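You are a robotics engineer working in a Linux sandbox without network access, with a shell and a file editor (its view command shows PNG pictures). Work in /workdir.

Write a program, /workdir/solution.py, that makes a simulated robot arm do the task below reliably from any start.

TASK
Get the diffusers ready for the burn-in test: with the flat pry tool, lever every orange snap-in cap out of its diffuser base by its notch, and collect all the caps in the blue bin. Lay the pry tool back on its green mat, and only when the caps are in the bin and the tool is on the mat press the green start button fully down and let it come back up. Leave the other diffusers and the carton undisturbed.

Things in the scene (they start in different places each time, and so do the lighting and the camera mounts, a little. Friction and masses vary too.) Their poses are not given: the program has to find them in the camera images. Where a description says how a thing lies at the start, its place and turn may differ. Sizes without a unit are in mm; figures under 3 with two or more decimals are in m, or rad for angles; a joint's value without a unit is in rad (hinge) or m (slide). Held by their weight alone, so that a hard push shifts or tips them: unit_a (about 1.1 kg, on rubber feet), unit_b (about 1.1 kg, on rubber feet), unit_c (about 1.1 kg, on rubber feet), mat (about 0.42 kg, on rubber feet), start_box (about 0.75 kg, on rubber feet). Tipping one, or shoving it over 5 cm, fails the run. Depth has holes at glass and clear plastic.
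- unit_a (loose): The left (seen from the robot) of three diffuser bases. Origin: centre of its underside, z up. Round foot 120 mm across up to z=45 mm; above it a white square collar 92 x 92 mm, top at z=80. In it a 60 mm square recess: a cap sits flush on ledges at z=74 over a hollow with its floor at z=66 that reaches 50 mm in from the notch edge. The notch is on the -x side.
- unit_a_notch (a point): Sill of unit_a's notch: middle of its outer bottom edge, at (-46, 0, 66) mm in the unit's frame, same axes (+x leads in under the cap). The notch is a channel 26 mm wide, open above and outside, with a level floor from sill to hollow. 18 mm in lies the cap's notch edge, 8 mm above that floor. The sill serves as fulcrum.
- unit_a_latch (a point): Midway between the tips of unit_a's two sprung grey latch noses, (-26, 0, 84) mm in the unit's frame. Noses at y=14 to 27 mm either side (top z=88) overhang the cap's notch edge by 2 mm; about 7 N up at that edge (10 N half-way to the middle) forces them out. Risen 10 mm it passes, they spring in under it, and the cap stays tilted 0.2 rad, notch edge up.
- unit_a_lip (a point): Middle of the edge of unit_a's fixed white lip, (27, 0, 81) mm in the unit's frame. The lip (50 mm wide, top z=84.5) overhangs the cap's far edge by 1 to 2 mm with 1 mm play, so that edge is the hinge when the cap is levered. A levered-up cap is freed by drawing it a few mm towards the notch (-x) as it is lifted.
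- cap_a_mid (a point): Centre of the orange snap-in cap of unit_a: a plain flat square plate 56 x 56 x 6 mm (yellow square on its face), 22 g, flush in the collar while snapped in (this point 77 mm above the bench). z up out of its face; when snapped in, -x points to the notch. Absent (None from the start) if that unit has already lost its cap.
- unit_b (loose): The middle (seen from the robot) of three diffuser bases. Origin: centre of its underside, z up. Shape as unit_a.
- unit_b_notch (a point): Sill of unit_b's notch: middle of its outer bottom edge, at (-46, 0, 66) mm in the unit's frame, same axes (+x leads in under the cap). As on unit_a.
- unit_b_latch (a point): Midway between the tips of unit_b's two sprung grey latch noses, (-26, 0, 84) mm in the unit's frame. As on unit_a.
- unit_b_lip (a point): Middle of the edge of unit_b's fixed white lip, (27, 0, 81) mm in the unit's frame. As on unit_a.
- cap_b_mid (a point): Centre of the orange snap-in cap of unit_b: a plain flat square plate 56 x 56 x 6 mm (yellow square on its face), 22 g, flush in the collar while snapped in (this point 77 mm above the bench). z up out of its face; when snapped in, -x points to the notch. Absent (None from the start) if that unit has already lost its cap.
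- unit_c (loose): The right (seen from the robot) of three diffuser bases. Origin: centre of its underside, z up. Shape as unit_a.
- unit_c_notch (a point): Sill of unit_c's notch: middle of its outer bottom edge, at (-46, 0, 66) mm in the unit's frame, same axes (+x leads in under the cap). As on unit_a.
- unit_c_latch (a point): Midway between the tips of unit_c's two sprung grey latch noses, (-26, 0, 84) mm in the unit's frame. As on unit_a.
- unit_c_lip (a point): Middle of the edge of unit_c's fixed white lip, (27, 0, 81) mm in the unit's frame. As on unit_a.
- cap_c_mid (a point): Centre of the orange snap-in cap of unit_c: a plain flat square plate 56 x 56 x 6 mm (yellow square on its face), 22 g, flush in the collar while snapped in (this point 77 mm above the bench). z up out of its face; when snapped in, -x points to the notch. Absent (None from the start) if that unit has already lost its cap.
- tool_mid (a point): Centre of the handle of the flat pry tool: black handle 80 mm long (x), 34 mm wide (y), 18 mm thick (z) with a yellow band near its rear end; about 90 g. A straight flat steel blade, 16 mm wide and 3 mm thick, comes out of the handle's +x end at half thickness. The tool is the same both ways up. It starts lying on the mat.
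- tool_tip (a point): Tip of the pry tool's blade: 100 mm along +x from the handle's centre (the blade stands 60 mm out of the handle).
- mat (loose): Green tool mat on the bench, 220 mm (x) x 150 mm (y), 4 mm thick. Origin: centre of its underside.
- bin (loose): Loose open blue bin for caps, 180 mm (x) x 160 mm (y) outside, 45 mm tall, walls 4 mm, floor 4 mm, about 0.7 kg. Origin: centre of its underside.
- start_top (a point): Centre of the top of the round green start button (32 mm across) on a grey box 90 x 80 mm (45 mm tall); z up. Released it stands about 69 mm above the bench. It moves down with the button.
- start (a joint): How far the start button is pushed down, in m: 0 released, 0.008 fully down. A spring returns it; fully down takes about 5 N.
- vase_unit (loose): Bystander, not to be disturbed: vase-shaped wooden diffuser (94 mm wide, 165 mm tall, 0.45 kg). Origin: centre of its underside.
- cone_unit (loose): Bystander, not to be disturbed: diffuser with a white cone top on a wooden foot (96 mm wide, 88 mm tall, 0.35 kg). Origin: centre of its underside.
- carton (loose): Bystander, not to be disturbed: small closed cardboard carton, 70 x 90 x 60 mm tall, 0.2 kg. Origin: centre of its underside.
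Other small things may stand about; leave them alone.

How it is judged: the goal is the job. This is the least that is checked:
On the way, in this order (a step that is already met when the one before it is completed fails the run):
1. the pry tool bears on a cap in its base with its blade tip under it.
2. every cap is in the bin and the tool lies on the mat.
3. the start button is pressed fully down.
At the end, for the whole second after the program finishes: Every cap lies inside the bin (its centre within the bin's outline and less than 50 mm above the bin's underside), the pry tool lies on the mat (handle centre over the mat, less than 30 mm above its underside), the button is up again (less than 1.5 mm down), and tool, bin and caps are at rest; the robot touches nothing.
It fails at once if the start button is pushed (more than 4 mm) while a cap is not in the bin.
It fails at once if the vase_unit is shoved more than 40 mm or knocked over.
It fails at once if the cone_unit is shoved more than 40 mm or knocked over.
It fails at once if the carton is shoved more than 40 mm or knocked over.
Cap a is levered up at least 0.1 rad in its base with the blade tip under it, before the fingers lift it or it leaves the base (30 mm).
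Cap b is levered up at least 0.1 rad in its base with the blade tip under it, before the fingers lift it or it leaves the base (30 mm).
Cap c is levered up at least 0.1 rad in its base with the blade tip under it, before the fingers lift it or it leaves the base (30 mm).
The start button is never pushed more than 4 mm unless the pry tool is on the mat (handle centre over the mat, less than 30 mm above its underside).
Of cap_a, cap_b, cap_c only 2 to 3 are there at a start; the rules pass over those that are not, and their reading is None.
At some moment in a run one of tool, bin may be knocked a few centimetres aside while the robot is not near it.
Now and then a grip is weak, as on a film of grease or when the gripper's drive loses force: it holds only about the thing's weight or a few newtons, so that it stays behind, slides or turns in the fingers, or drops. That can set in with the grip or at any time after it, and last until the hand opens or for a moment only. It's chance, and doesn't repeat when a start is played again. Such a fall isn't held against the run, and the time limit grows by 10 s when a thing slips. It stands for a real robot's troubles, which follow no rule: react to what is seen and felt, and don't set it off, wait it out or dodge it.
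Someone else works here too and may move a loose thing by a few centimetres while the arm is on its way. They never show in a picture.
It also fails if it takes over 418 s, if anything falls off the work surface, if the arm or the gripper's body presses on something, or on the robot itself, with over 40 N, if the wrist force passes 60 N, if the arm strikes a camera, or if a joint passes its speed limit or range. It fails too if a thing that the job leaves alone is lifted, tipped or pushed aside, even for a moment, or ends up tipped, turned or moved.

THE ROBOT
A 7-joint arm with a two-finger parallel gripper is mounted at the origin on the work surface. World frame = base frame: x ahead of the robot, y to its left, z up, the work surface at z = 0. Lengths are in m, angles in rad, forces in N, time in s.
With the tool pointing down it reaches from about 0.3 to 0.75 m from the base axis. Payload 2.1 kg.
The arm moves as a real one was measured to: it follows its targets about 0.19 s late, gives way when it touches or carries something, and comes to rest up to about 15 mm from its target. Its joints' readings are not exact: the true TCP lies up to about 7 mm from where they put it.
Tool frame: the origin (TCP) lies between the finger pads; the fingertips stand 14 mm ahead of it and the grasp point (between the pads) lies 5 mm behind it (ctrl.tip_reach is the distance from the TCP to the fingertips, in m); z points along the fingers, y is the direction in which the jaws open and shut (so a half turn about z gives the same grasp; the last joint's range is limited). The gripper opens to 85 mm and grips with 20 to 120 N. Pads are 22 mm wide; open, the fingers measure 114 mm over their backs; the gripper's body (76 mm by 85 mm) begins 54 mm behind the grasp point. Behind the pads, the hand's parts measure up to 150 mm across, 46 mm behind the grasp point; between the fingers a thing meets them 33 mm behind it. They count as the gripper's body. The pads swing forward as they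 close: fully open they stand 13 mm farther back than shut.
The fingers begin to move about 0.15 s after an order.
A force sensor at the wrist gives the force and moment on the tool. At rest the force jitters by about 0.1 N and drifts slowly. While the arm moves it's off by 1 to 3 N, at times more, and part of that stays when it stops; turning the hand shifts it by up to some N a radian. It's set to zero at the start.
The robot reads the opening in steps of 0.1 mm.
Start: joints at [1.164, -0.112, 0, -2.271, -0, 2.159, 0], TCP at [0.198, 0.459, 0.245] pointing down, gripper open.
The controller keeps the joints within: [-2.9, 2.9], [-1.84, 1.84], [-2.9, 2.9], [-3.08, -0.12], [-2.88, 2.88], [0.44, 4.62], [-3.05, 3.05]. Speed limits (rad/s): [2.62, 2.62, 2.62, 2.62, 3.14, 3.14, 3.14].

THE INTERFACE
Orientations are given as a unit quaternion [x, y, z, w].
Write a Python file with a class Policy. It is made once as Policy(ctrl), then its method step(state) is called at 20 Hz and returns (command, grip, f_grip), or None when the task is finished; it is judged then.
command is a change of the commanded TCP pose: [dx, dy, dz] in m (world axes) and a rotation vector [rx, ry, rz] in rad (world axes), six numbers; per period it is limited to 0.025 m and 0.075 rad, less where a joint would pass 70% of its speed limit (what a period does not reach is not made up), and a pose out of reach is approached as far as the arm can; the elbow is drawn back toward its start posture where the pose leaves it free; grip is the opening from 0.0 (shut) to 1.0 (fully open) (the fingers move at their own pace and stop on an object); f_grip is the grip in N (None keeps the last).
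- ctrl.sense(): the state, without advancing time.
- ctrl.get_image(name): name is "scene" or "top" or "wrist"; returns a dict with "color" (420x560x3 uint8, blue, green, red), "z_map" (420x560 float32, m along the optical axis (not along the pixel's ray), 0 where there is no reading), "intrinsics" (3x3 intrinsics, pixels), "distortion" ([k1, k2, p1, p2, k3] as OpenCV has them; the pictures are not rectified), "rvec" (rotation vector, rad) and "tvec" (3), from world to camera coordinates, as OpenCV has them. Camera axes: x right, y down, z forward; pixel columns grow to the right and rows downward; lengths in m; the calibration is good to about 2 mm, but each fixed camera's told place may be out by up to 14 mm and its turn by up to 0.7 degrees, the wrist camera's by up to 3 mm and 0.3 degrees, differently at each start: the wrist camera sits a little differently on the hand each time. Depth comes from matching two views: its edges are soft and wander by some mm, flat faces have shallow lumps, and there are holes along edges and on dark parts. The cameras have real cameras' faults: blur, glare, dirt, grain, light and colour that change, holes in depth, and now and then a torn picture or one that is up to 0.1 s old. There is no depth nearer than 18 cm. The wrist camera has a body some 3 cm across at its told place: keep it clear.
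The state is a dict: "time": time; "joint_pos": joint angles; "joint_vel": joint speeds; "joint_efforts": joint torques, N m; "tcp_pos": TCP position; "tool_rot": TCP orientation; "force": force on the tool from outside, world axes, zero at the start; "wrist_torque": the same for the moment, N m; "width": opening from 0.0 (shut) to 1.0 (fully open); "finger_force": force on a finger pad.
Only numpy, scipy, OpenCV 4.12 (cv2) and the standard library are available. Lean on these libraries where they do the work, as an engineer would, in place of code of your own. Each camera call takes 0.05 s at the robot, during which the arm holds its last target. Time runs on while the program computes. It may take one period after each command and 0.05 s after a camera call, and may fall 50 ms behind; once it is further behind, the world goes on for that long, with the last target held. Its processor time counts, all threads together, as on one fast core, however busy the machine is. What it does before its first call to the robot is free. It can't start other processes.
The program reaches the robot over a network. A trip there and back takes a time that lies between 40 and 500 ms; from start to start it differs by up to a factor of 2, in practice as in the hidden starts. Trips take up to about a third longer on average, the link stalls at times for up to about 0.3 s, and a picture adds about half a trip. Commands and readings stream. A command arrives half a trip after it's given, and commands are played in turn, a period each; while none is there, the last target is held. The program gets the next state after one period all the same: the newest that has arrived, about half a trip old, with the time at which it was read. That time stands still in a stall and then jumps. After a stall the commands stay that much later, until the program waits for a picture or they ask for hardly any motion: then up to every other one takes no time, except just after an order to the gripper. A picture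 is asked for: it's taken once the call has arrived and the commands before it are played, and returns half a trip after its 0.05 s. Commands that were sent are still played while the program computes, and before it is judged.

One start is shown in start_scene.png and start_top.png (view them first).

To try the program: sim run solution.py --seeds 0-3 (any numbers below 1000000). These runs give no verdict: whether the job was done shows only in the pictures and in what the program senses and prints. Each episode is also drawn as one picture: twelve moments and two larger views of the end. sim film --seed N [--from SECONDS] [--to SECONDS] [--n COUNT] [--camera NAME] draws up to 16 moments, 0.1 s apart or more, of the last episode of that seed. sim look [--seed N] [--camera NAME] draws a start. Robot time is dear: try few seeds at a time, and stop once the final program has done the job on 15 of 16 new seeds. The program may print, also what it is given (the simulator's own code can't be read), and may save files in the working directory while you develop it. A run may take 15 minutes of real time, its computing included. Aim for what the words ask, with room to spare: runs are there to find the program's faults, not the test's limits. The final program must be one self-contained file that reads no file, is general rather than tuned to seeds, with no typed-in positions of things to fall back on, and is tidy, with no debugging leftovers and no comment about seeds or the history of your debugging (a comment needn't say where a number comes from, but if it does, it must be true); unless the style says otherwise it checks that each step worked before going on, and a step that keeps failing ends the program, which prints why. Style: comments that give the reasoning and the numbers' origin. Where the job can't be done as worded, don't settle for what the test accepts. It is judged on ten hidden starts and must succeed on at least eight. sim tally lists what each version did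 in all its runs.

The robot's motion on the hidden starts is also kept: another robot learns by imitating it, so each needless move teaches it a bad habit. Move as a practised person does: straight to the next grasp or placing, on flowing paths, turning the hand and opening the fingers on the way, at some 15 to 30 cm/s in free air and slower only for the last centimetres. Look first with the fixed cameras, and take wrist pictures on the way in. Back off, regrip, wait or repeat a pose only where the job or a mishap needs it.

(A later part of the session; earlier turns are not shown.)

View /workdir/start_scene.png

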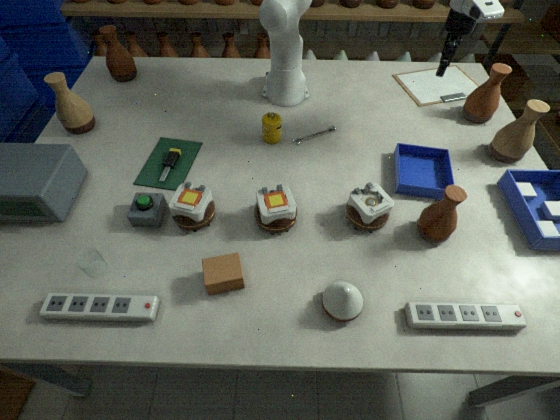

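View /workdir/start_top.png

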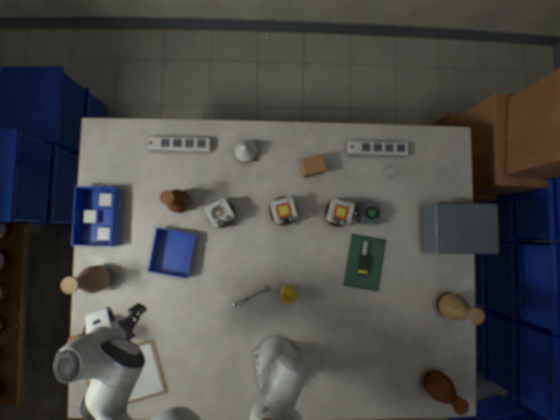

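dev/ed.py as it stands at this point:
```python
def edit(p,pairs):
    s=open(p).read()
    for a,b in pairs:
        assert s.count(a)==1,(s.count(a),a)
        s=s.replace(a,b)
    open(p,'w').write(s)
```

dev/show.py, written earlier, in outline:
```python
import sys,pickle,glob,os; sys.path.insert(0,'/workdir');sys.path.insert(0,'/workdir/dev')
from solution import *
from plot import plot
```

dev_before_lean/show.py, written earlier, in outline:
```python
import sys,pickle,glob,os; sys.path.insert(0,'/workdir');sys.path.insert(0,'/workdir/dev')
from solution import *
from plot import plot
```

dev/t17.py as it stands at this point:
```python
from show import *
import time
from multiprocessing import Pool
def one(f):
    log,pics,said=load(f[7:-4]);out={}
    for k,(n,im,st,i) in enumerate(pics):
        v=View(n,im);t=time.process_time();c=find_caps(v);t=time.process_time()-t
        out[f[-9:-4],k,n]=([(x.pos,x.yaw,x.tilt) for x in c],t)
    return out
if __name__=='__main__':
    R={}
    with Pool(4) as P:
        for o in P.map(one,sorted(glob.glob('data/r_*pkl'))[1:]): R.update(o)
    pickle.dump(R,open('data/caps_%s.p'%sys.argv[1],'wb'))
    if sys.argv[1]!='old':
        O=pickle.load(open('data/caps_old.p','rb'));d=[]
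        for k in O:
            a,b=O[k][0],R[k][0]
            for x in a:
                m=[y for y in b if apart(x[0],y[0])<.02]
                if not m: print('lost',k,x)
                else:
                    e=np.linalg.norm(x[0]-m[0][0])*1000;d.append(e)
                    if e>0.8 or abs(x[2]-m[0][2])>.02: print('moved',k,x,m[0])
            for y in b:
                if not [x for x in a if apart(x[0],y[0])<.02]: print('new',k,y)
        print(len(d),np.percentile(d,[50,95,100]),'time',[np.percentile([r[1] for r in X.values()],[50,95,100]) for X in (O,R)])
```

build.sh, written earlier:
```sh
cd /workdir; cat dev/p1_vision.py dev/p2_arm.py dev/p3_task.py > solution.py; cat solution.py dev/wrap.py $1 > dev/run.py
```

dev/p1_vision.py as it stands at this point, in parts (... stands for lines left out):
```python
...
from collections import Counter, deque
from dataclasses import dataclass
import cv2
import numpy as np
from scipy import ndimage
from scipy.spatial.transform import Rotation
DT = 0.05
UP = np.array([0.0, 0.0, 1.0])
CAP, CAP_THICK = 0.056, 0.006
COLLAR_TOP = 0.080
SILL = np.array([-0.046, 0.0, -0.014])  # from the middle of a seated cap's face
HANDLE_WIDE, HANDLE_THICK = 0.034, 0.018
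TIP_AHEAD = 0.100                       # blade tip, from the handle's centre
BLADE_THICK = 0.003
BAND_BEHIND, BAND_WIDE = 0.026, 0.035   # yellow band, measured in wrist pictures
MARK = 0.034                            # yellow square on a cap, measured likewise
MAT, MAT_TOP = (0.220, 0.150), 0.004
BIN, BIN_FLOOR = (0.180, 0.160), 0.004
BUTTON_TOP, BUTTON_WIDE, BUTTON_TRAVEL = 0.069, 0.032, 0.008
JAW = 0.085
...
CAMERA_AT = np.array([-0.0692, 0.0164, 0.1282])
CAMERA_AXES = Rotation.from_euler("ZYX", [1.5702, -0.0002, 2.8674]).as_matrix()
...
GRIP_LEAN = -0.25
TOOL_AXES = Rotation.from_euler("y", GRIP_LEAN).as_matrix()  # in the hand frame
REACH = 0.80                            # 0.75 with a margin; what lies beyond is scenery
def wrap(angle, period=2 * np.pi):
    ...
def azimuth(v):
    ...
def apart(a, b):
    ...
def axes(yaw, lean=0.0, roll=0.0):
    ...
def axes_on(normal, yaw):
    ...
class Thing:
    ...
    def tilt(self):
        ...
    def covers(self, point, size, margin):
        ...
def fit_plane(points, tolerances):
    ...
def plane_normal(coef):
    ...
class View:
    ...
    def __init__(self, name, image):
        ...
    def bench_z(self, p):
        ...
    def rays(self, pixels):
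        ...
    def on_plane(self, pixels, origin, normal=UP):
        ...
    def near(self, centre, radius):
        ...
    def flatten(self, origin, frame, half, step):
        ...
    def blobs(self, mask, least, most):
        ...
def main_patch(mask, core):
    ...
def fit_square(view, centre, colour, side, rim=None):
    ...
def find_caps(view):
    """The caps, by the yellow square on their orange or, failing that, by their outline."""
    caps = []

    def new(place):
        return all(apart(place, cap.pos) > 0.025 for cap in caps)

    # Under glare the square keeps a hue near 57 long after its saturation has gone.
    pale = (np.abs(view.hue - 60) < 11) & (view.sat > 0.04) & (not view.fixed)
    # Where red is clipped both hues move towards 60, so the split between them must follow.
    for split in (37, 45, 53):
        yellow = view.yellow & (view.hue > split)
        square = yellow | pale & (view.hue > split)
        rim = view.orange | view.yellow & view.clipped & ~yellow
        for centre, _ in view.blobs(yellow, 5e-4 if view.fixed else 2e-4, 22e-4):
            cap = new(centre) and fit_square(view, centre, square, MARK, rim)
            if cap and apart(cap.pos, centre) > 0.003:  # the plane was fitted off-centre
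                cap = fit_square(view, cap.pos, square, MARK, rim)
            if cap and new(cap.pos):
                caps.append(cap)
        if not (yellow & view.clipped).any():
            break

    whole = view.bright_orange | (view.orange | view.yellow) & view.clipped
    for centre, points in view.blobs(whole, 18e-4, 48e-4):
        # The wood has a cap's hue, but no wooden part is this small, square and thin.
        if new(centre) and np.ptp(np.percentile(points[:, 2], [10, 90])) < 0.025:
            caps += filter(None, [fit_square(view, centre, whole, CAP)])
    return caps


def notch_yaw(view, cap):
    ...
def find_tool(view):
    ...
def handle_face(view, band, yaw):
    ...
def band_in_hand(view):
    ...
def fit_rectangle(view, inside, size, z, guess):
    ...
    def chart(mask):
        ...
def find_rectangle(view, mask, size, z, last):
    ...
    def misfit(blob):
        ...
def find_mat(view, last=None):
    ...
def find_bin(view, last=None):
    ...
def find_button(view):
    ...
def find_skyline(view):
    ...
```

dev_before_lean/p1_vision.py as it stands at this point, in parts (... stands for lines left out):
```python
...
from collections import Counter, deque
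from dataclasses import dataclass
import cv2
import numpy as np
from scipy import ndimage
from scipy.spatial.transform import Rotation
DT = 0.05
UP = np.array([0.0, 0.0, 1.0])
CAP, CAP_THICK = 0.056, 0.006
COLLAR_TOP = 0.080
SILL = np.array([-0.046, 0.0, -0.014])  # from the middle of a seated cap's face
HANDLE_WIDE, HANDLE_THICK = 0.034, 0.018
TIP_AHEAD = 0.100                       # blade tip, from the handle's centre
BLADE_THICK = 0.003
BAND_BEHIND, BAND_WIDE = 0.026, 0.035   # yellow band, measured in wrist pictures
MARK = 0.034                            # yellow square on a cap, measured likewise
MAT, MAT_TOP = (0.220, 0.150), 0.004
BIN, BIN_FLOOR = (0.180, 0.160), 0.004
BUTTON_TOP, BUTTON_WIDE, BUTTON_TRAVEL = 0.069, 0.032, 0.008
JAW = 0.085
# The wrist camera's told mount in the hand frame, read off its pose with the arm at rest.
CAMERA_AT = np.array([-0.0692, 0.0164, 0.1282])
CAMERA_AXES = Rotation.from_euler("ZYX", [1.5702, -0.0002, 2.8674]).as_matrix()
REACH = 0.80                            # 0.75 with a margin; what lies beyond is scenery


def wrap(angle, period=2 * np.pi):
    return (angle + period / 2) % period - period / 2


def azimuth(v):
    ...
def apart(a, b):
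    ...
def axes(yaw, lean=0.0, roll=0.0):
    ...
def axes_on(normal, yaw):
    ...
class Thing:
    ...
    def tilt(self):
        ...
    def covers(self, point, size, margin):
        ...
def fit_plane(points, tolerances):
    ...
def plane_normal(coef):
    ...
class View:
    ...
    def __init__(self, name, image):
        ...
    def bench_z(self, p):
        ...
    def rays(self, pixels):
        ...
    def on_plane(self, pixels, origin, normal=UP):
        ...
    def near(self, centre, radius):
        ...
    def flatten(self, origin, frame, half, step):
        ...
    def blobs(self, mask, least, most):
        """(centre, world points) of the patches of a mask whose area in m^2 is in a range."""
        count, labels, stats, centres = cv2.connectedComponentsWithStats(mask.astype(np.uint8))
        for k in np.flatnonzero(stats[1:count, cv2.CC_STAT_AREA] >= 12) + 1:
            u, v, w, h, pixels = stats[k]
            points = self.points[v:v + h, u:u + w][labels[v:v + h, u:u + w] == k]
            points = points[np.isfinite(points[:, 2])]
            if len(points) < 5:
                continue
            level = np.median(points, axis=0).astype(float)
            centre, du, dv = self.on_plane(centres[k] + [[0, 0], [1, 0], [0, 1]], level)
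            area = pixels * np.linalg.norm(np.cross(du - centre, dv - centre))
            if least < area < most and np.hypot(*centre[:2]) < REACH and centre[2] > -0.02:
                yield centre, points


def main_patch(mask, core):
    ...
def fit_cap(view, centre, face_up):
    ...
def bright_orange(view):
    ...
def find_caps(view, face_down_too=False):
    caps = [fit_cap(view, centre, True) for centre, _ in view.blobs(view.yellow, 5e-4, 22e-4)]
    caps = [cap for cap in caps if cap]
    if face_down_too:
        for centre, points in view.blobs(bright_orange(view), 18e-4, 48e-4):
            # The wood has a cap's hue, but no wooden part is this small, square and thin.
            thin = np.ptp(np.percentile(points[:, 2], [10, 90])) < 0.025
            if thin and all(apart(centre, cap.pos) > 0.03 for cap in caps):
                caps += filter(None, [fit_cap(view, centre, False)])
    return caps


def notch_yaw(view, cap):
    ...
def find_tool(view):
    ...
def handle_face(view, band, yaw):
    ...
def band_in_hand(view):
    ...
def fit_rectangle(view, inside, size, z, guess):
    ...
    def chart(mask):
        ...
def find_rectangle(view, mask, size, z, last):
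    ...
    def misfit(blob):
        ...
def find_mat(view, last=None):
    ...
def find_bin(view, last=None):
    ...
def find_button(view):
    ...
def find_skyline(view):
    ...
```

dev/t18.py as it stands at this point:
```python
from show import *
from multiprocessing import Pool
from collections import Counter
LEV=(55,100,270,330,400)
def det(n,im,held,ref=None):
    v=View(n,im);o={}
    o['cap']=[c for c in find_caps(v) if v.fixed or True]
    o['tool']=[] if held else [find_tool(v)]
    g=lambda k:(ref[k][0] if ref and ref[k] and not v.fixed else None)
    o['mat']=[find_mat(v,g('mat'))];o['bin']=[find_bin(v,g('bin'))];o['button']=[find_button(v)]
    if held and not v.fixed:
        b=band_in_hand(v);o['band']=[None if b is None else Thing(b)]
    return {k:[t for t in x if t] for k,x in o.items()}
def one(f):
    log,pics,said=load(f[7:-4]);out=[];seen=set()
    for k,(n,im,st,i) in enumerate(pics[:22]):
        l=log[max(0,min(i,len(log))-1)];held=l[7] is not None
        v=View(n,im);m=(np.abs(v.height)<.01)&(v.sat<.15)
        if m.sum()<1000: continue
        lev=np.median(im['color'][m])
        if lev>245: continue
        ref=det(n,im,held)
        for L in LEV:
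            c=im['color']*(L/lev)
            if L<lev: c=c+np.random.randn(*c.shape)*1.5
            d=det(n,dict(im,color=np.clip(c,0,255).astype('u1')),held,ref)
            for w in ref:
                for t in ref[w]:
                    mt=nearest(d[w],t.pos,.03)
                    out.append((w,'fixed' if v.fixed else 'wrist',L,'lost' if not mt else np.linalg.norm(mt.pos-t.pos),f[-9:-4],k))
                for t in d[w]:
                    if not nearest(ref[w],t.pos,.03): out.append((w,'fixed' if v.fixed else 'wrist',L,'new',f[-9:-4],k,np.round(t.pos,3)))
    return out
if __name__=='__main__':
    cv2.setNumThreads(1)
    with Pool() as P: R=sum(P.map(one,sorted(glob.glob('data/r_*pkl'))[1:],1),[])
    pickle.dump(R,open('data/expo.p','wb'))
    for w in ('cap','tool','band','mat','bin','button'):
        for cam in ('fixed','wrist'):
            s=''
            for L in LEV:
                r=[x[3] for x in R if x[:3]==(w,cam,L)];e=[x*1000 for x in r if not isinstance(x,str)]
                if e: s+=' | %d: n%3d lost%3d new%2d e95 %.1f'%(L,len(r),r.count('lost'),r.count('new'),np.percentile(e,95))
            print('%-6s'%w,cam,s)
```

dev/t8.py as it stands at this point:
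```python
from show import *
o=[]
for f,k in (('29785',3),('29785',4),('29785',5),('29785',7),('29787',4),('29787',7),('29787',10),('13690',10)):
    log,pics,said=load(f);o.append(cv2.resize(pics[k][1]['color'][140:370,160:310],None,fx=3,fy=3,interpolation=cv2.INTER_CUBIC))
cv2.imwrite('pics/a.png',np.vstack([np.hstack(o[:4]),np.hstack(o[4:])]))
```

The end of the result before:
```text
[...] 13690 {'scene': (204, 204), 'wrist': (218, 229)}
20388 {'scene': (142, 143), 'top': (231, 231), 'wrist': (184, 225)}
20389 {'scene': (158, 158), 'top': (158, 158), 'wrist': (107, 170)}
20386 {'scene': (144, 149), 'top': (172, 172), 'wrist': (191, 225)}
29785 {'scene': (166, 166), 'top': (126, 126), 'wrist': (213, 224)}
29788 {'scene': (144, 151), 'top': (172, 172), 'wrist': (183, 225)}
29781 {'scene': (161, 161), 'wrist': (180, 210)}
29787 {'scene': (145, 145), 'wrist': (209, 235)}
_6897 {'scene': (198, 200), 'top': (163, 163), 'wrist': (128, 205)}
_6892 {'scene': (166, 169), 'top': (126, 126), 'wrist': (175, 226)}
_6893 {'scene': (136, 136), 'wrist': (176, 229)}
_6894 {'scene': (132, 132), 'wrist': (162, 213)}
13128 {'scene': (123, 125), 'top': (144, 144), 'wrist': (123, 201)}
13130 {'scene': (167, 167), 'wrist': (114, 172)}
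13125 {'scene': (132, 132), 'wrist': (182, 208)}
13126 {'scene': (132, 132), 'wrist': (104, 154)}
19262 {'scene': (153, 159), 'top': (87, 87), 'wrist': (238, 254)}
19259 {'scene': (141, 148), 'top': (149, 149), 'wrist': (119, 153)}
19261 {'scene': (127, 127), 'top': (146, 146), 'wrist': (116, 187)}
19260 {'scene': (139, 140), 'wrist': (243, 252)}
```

```bash
cd /workdir && python3 - <<'E'
import sys; sys.path.insert(0,'dev')
from ed import edit
edit('dev/p1_vision.py',[
('''    whole = view.bright_orange | (view.orange | view.yellow) & view.clipped
''','''    whole = view.bright_orange | (view.orange | view.yellow) & view.clipped & (not view.fixed)
'''),
('''        # The wood has a cap's hue, but no wooden part is this small, square and thin.
        if new(centre) and np.ptp(np.percentile(points[:, 2], [10, 90])) < 0.025:
''','''        # The wood has a cap's hue, but no wooden part is this small, square, thin and low.
        low, high = np.percentile(points[:, 2], [10, 90])
        if new(centre) and high < min(low + 0.025, 0.12):
'''),
])
E
sh dev/build.sh; OMP_NUM_THREADS=1 OPENBLAS_NUM_THREADS=1 timeout 3000 python3 dev/t18.py | head -2
cat > dev/t20.py <<'E'
from show import *
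R=pickle.load(open('data/expo.p','rb'))
for x in R:
    if x[0]=='cap' and isinstance(x[3],str) and x[3]=='new': print(x)
lost=sorted({(x[4],x[5],x[2]) for x in R if x[:2]==('cap','wrist') and x[2] in (330,) and isinstance(x[3],str) and x[3]=='lost'})
ims=[]
for id_,k,L in lost[::2][:20]:
    log,pics,said=load(id_);n,im=pics[k][:2];v=View(n,im);m=(np.abs(v.height)<.01)&(v.sat<.15)
    c=np.clip(im['color']*(L/np.median(im['color'][m])),0,255).astype('u1');v2=View(n,dict(im,color=c))
    for vv,col in ((v,(255,0,0)),(v2,(0,160,0))):
        for t in find_caps(vv):
            p=cv2.projectPoints(((t.pos-v.eye)@v.R.T)[None],np.zeros(3),np.zeros(3),v.K,v.distortion)[0].ravel();cv2.circle(c,tuple(map(int,p)),8 if col[0] else 14,col,2)
    ims.append(cv2.putText(cv2.resize(c,None,fx=.7,fy=.7),'%s %d'%(id_,k),(5,20),0,.7,(0,0,255),2))
while len(ims)%4: ims.append(ims[0]*0)
cv2.imwrite('pics/a.png',np.vstack([np.hstack(ims[i:i+4]) for i in range(0,len(ims),4)]))
E
python3 dev/t20.py
```

View /workdir/pics/a.png

```text
cap    fixed  | 55: n202 lost  0 new 5 e95 1.1 | 100: n197 lost  2 new 0 e95 0.8 | 270: n206 lost  2 new 9 e95 2.1 | 330: n222 lost 27 new25 e95 3.4 | 400: n233 lost112 new36 e95 4.1
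cap    wrist  | 55: n241 lost  1 new 0 e95 0.2 | 100: n241 lost  1 new 0 e95 0.1 | 270: n242 lost 20 new 1 e95 0.7 | 330: n244 lost 43 new 3 e95 1.4 | 400: n243 lost 83 new 2 e95 2.2
('cap', 'fixed', 330, 'new', '_8055', 0, array([-0.749, -0.129,  0.049]))
('cap', 'fixed', 55, 'new', '_8054', 0, array([-0.769,  0.158,  0.074]))
('cap', 'fixed', 400, 'new', '_8054', 0, array([0.092, 0.695, 0.186]))
('cap', 'fixed', 400, 'new', '_8054', 0, array([-0.736, -0.154,  0.051]))
('cap', 'wrist', 330, 'new', '_8054', 4, array([ 0.664, -0.04 ,  0.088]))
('cap', 'wrist', 400, 'new', '_8054', 4, array([ 0.665, -0.041,  0.088]))
('cap', 'fixed', 400, 'new', '_8054', 10, array([0.097, 0.698, 0.188]))
('cap', 'fixed', 270, 'new', '_8051', 0, array([0.294, 0.718, 0.188]))
('cap', 'fixed', 330, 'new', '_8051', 0, array([0.559, 0.435, 0.164]))
('cap', 'fixed', 330, 'new', '_8051', 0, array([-0.777,  0.17 ,  0.063]))
('cap', 'fixed', 330, 'new', '_8051', 0, array([-0.746, -0.132,  0.05 ]))
('cap', 'fixed', 400, 'new', '_8051', 0, array([-0.748, -0.138,  0.049]))
('cap', 'fixed', 330, 'new', '_8051', 12, array([ 0.198, -0.705,  0.186]))
('cap', 'fixed', 330, 'new', '_8051', 12, array([0.56 , 0.437, 0.164]))
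('cap', 'fixed', 400, 'new', '_8051', 12, array([0.093, 0.703, 0.187]))
('cap', 'fixed', 400, 'new', '13689', 0, array([-0.744, -0.109,  0.05 ]))
('cap', 'fixed', 330, 'new', '13689', 1, array([ 0.189, -0.707,  0.189]))
('cap', 'fixed', 400, 'new', '13686', 0, array([-0.695,  0.244,  0.002]))
('cap', 'fixed', 400, 'new', '13687', 1, array([ 0.201, -0.706,  0.187]))
('cap', 'fixed', 400, 'new', '13687', 13, array([ 0.205, -0.716,  0.188]))
('cap', 'fixed', 330, 'new', '13690', 0, array([0.109, 0.701, 0.187]))
('cap', 'fixed', 400, 'new', '13690', 19, array([ 0.203, -0.708,  0.183]))
('cap', 'fixed', 400, 'new', '20388', 0, array([-0.734, -0.155,  0.049]))
('cap', 'fixed', 330, 'new', '20389', 0, array([-0.735, -0.124,  0.051]))
('cap', 'fixed', 330, 'new', '20389', 12, array([ 0.271, -0.02 ,  0.029]))
('cap', 'fixed', 330, 'new', '20386', 0, array([0.103, 0.713, 0.189]))
('cap', 'fixed', 330, 'new', '20386', 6, array([0.105, 0.714, 0.188]))
('cap', 'fixed', 330, 'new', '20386', 14, array([0.101, 0.715, 0.188]))
('cap', 'fixed', 330, 'new', '20386', 17, array([0.099, 0.716, 0.187]))
('cap', 'fixed', 330, 'new', '29785', 0, array([0.294, 0.74 , 0.187]))
('cap', 'wrist', 330, 'new', '29785', 10, array([ 0.608, -0.218,  0.093]))
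('cap', 'wrist', 400, 'new', '29785', 10, array([ 0.608, -0.219,  0.092]))
('cap', 'wrist', 330, 'new', '29785', 13, array([ 0.607, -0.219,  0.093]))
('cap', 'fixed', 330, 'new', '29788', 0, array([0.103, 0.713, 0.189]))
('cap', 'wrist', 270, 'new', '29788', 20, array([0.505, 0.039, 0.007]))
('cap', 'fixed', 270, 'new', '29781', 19, array([ 0.255, -0.028,  0.082]))
('cap', 'fixed', 55, 'new', '29781', 20, array([0.423, 0.439, 0.012]))
('cap', 'fixed', 270, 'new', '29781', 20, array([0.424, 0.439, 0.009]))
('cap', 'fixed', 330, 'new', '29781', 20, array([0.424, 0.437, 0.009]))
('cap', 'fixed', 400, 'new', '29787', 0, array([0.6  , 0.404, 0.162]))
('cap', 'fixed', 400, 'new', '29787', 0, array([-0.749, -0.139,  0.054]))
('cap', 'fixed', 400, 'new', '29787', 14, array([0.595, 0.403, 0.163]))
('cap', 'fixed', 270, 'new', '29787', 17, array([0.292, 0.727, 0.186]))
('cap', 'fixed', 400, 'new', '29787', 17, array([0.601, 0.404, 0.164]))
('cap', 'fixed', 330, 'new', '_6897', 0, array([0.087, 0.704, 0.182]))
('cap', 'fixed', 400, 'new', '_6897', 0, array([-0.75 , -0.132,  0.046]))
('cap', 'fixed', 330, 'new', '_6892', 0, array([0.294, 0.74 , 0.187]))
('cap', 'fixed', 330, 'new', '_6893', 12, array([0.297, 0.741, 0.188]))
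('cap', 'fixed', 270, 'new', '13128', 0, array([0.3  , 0.73 , 0.186]))
('cap', 'fixed', 400, 'new', '13128', 0, array([0.103, 0.689, 0.19 ]))
('cap', 'fixed', 400, 'new', '13128', 0, array([-0.75 , -0.11 ,  0.048]))
('cap', 'fixed', 270, 'new', '13128', 10, array([0.298, 0.725, 0.186]))
('cap', 'fixed', 400, 'new', '13128', 10, array([0.101, 0.694, 0.188]))
('cap', 'fixed', 330, 'new', '13130', 0, array([-0.744, -0.135,  0.047]))
('cap', 'fixed', 400, 'new', '13130', 0, array([0.094, 0.701, 0.187]))
('cap', 'fixed', 400, 'new', '13130', 0, array([-0.748, -0.143,  0.045]))
('cap', 'fixed', 270, 'new', '13130', 12, array([0.297, 0.726, 0.19 ]))
('cap', 'fixed', 400, 'new', '13130', 12, array([0.096, 0.7  , 0.187]))
('cap', 'fixed', 55, 'new', '13126', 0, array([-0.772, -0.19 ,  0.011]))
('cap', 'fixed', 400, 'new', '13126', 0, array([-0.736, -0.132,  0.049]))
('cap', 'fixed', 330, 'new', '13126', 13, array([0.553, 0.372, 0.165]))
('cap', 'fixed', 55, 'new', '19262', 0, array([-0.712,  0.162, -0.018]))
('cap', 'fixed', 400, 'new', '19262', 0, array([0.092, 0.71 , 0.187]))
('cap', 'fixed', 400, 'new', '19262', 4, array([0.087, 0.713, 0.184]))
('cap', 'fixed', 400, 'new', '19262', 11, array([0.092, 0.704, 0.187]))
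('cap', 'fixed', 330, 'new', '19262', 17, array([0.095, 0.699, 0.188]))
('cap', 'fixed', 400, 'new', '19262', 17, array([-0.747,  0.257,  0.018]))
('cap', 'fixed', 400, 'new', '19262', 17, array([0.089, 0.71 , 0.185]))
('cap', 'fixed', 400, 'new', '19259', 1, array([-0.112, -0.617,  0.057]))
('cap', 'fixed', 400, 'new', '19259', 1, array([ 0.191, -0.722,  0.187]))
('cap', 'fixed', 270, 'new', '19259', 17, array([ 0.191, -0.727,  0.188]))
('cap', 'fixed', 400, 'new', '19261', 0, array([0.092, 0.698, 0.188]))
('cap', 'fixed', 55, 'new', '19261', 12, array([ 0.388, -0.307,  0.011]))
('cap', 'fixed', 330, 'new', '19261', 12, array([ 0.388, -0.306,  0.01 ]))
('cap', 'fixed', 400, 'new', '19261', 12, array([ 0.389, -0.306,  0.011]))
('cap', 'fixed', 400, 'new', '19261', 12, array([0.093, 0.699, 0.189]))
('cap', 'fixed', 270, 'new', '19261', 13, array([0.306, 0.731, 0.189]))
('cap', 'fixed', 330, 'new', '19261', 21, array([ 0.39 , -0.305,  0.012]))
('cap', 'fixed', 400, 'new', '19261', 21, array([ 0.391, -0.306,  0.012]))
('cap', 'fixed', 400, 'new', '19261', 21, array([0.092, 0.701, 0.187]))
('cap', 'fixed', 400, 'new', '19260', 0, array([0.091, 0.706, 0.185]))
```

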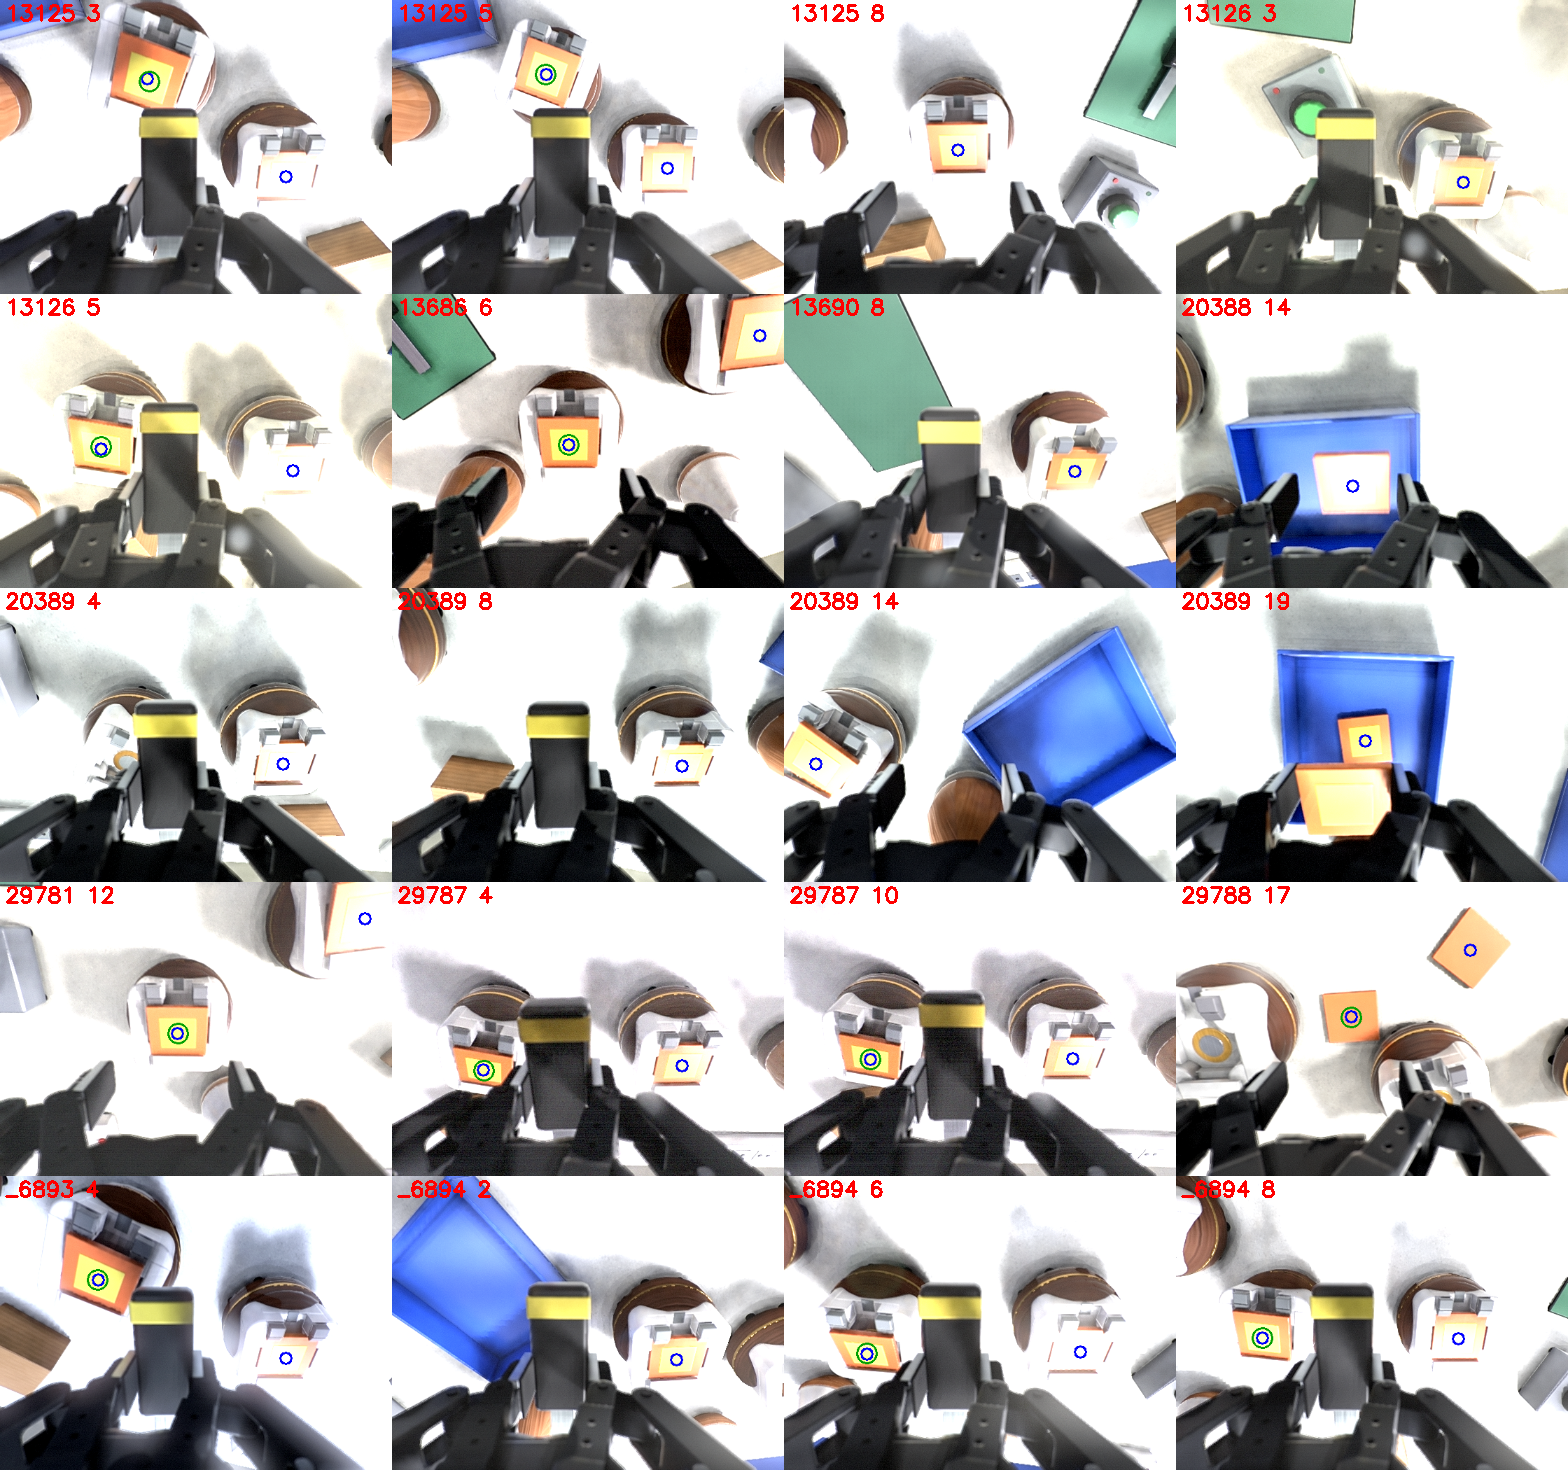

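```bash
cd /workdir && python3 - <<'E'
import sys; sys.path.insert(0,'dev')
from ed import edit
edit('dev/p1_vision.py',[
('''            if least < area < most and np.hypot(*centre[:2]) < REACH and centre[2] > -0.02:
''','''            # Behind the robot, out of reach or well above the bases there is only scenery.
            in_area = centre[0] > 0 and np.hypot(*centre[:2]) < REACH and -0.02 < centre[2] < 0.13
            if in_area and least < area < most:
'''),
("REACH = 0.80                            # 0.75 with a margin; what lies beyond is scenery","REACH = 0.80  # 0.75 with a margin"),
('''        yellow = view.yellow & (view.hue > split)
        square = yellow | pale & (view.hue > split)
        rim = view.orange | view.yellow & view.clipped & ~yellow
        for centre, _ in view.blobs(yellow, 5e-4''','''        square = (view.yellow | pale) & (view.hue > split)
        rim = view.orange | view.clipped & (view.hue < split - 6) & (view.sat > 0.1)
        for centre, _ in view.blobs(square, 5e-4'''),
("if not (yellow & view.clipped).any():","if not (square & view.clipped).any():"),
('''        # The wood has a cap's hue, but no wooden part is this small, square, thin and low.
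        low, high = np.percentile(points[:, 2], [10, 90])
        if new(centre) and high < min(low + 0.025, 0.12):
''','''        # The wood has a cap's hue, but no wooden part is this small, square and thin.
        if new(centre) and np.ptp(np.percentile(points[:, 2], [10, 90])) < 0.025:
'''),
("(view.sat > 0.04) & (not view.fixed)","(view.sat > 0.04) & (view.value > 0.8) & (not view.fixed)"),
])
E
sh dev/build.sh; python3 dev/t17.py new; OMP_NUM_THREADS=1 OPENBLAS_NUM_THREADS=1 timeout 3000 python3 dev/t18.py | head -4; python3 dev/t20.py
```

View /workdir/pics/a.png

```text
lost ('20388', 0, 'scene') (array([-0.7559,  0.1466,  0.0774]), np.float64(0.5011881798862001), 0.0)
new ('20388', 14, 'wrist') (array([0.4519, 0.4226, 0.0938]), np.float64(-0.2803591206400312), 0.22542903372250345)
lost ('29785', 0, 'scene') (array([0.0978, 0.7059, 0.186 ]), np.float64(0.6852918399301482), 0.0)
lost ('29785', 7, 'wrist') (array([ 0.6119, -0.2185,  0.0897]), np.float64(-0.4313217762417411), 0.19116444605143787)
new ('29787', 13, 'wrist') (array([ 0.4564, -0.0737,  0.0059]), np.float64(0.43857061444823375), 0.01719959750077108)
lost ('_6892', 0, 'scene') (array([0.0978, 0.7059, 0.186 ]), np.float64(0.6852918399301482), 0.0)
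new ('_6894', 6, 'wrist') (array([0.5509, 0.1778, 0.086 ]), np.float64(0.25488033543024496), 0.011955442967209913)
new ('_6894', 7, 'wrist') (array([0.5505, 0.178 , 0.0859]), np.float64(0.3047535819965478), 0.010878396157088467)
new ('13125', 3, 'wrist') (array([ 0.6036, -0.0239,  0.0861]), np.float64(0.14929733018642502), 0.01259534979314486)
new ('13125', 4, 'wrist') (array([ 0.6033, -0.0241,  0.0861]), np.float64(0.17559513677658417), 0.009670519599888983)
403 [0.    0.    0.165] time [array([0.0081, 0.0167, 0.05  ]), array([0.0094, 0.0259, 0.0662])]
cap    fixed  | 55: n198 lost  1 new 2 e95 0.9 | 100: n196 lost  0 new 0 e95 0.7 | 270: n197 lost  2 new 1 e95 2.1 | 330: n199 lost 39 new 3 e95 2.7 | 400: n198 lost138 new 2 e95 3.8
cap    wrist  | 55: n242 lost  3 new 0 e95 0.2 | 100: n242 lost  2 new 0 e95 0.1 | 270: n243 lost 21 new 1 e95 0.7 | 330: n245 lost 44 new 3 e95 1.5 | 400: n244 lost 84 new 2 e95 2.2
tool   fixed  | 55: n 94 lost  2 new 2 e95 2.2 | 100: n 95 lost  1 new 3 e95 2.0 | 270: n 93 lost  1 new 1 e95 2.6 | 330: n 93 lost 13 new 1 e95 4.6 | 400: n 93 lost 17 new 1 e95 10.7
tool   wrist  | 55: n 60 lost  0 new 0 e95 0.1 | 100: n 60 lost  0 new 0 e95 0.1 | 270: n 60 lost  0 new 0 e95 0.2 | 330: n 60 lost  0 new 0 e95 1.0 | 400: n 62 lost  4 new 2 e95 1.5
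('cap', 'wrist', 330, 'new', '_8054', 4, array([ 0.664, -0.04 ,  0.088]))
('cap', 'wrist', 400, 'new', '_8054', 4, array([ 0.665, -0.041,  0.088]))
('cap', 'fixed', 55, 'new', '20388', 17, array([0.625, 0.285, 0.086]))
('cap', 'wrist', 330, 'new', '29785', 10, array([ 0.608, -0.218,  0.093]))
('cap', 'wrist', 400, 'new', '29785', 10, array([ 0.608, -0.219,  0.092]))
('cap', 'wrist', 330, 'new', '29785', 13, array([ 0.607, -0.219,  0.093]))
('cap', 'wrist', 270, 'new', '29788', 20, array([0.505, 0.039, 0.007]))
('cap', 'fixed', 55, 'new', '29781', 20, array([0.423, 0.439, 0.01 ]))
('cap', 'fixed', 270, 'new', '29781', 20, array([0.424, 0.439, 0.009]))
('cap', 'fixed', 330, 'new', '29781', 20, array([0.424, 0.437, 0.009]))
('cap', 'fixed', 330, 'new', '19261', 12, array([ 0.388, -0.306,  0.01 ]))
('cap', 'fixed', 400, 'new', '19261', 12, array([ 0.389, -0.306,  0.011]))
('cap', 'fixed', 330, 'new', '19261', 21, array([ 0.39 , -0.305,  0.012]))
('cap', 'fixed', 400, 'new', '19261', 21, array([ 0.391, -0.306,  0.012]))
```

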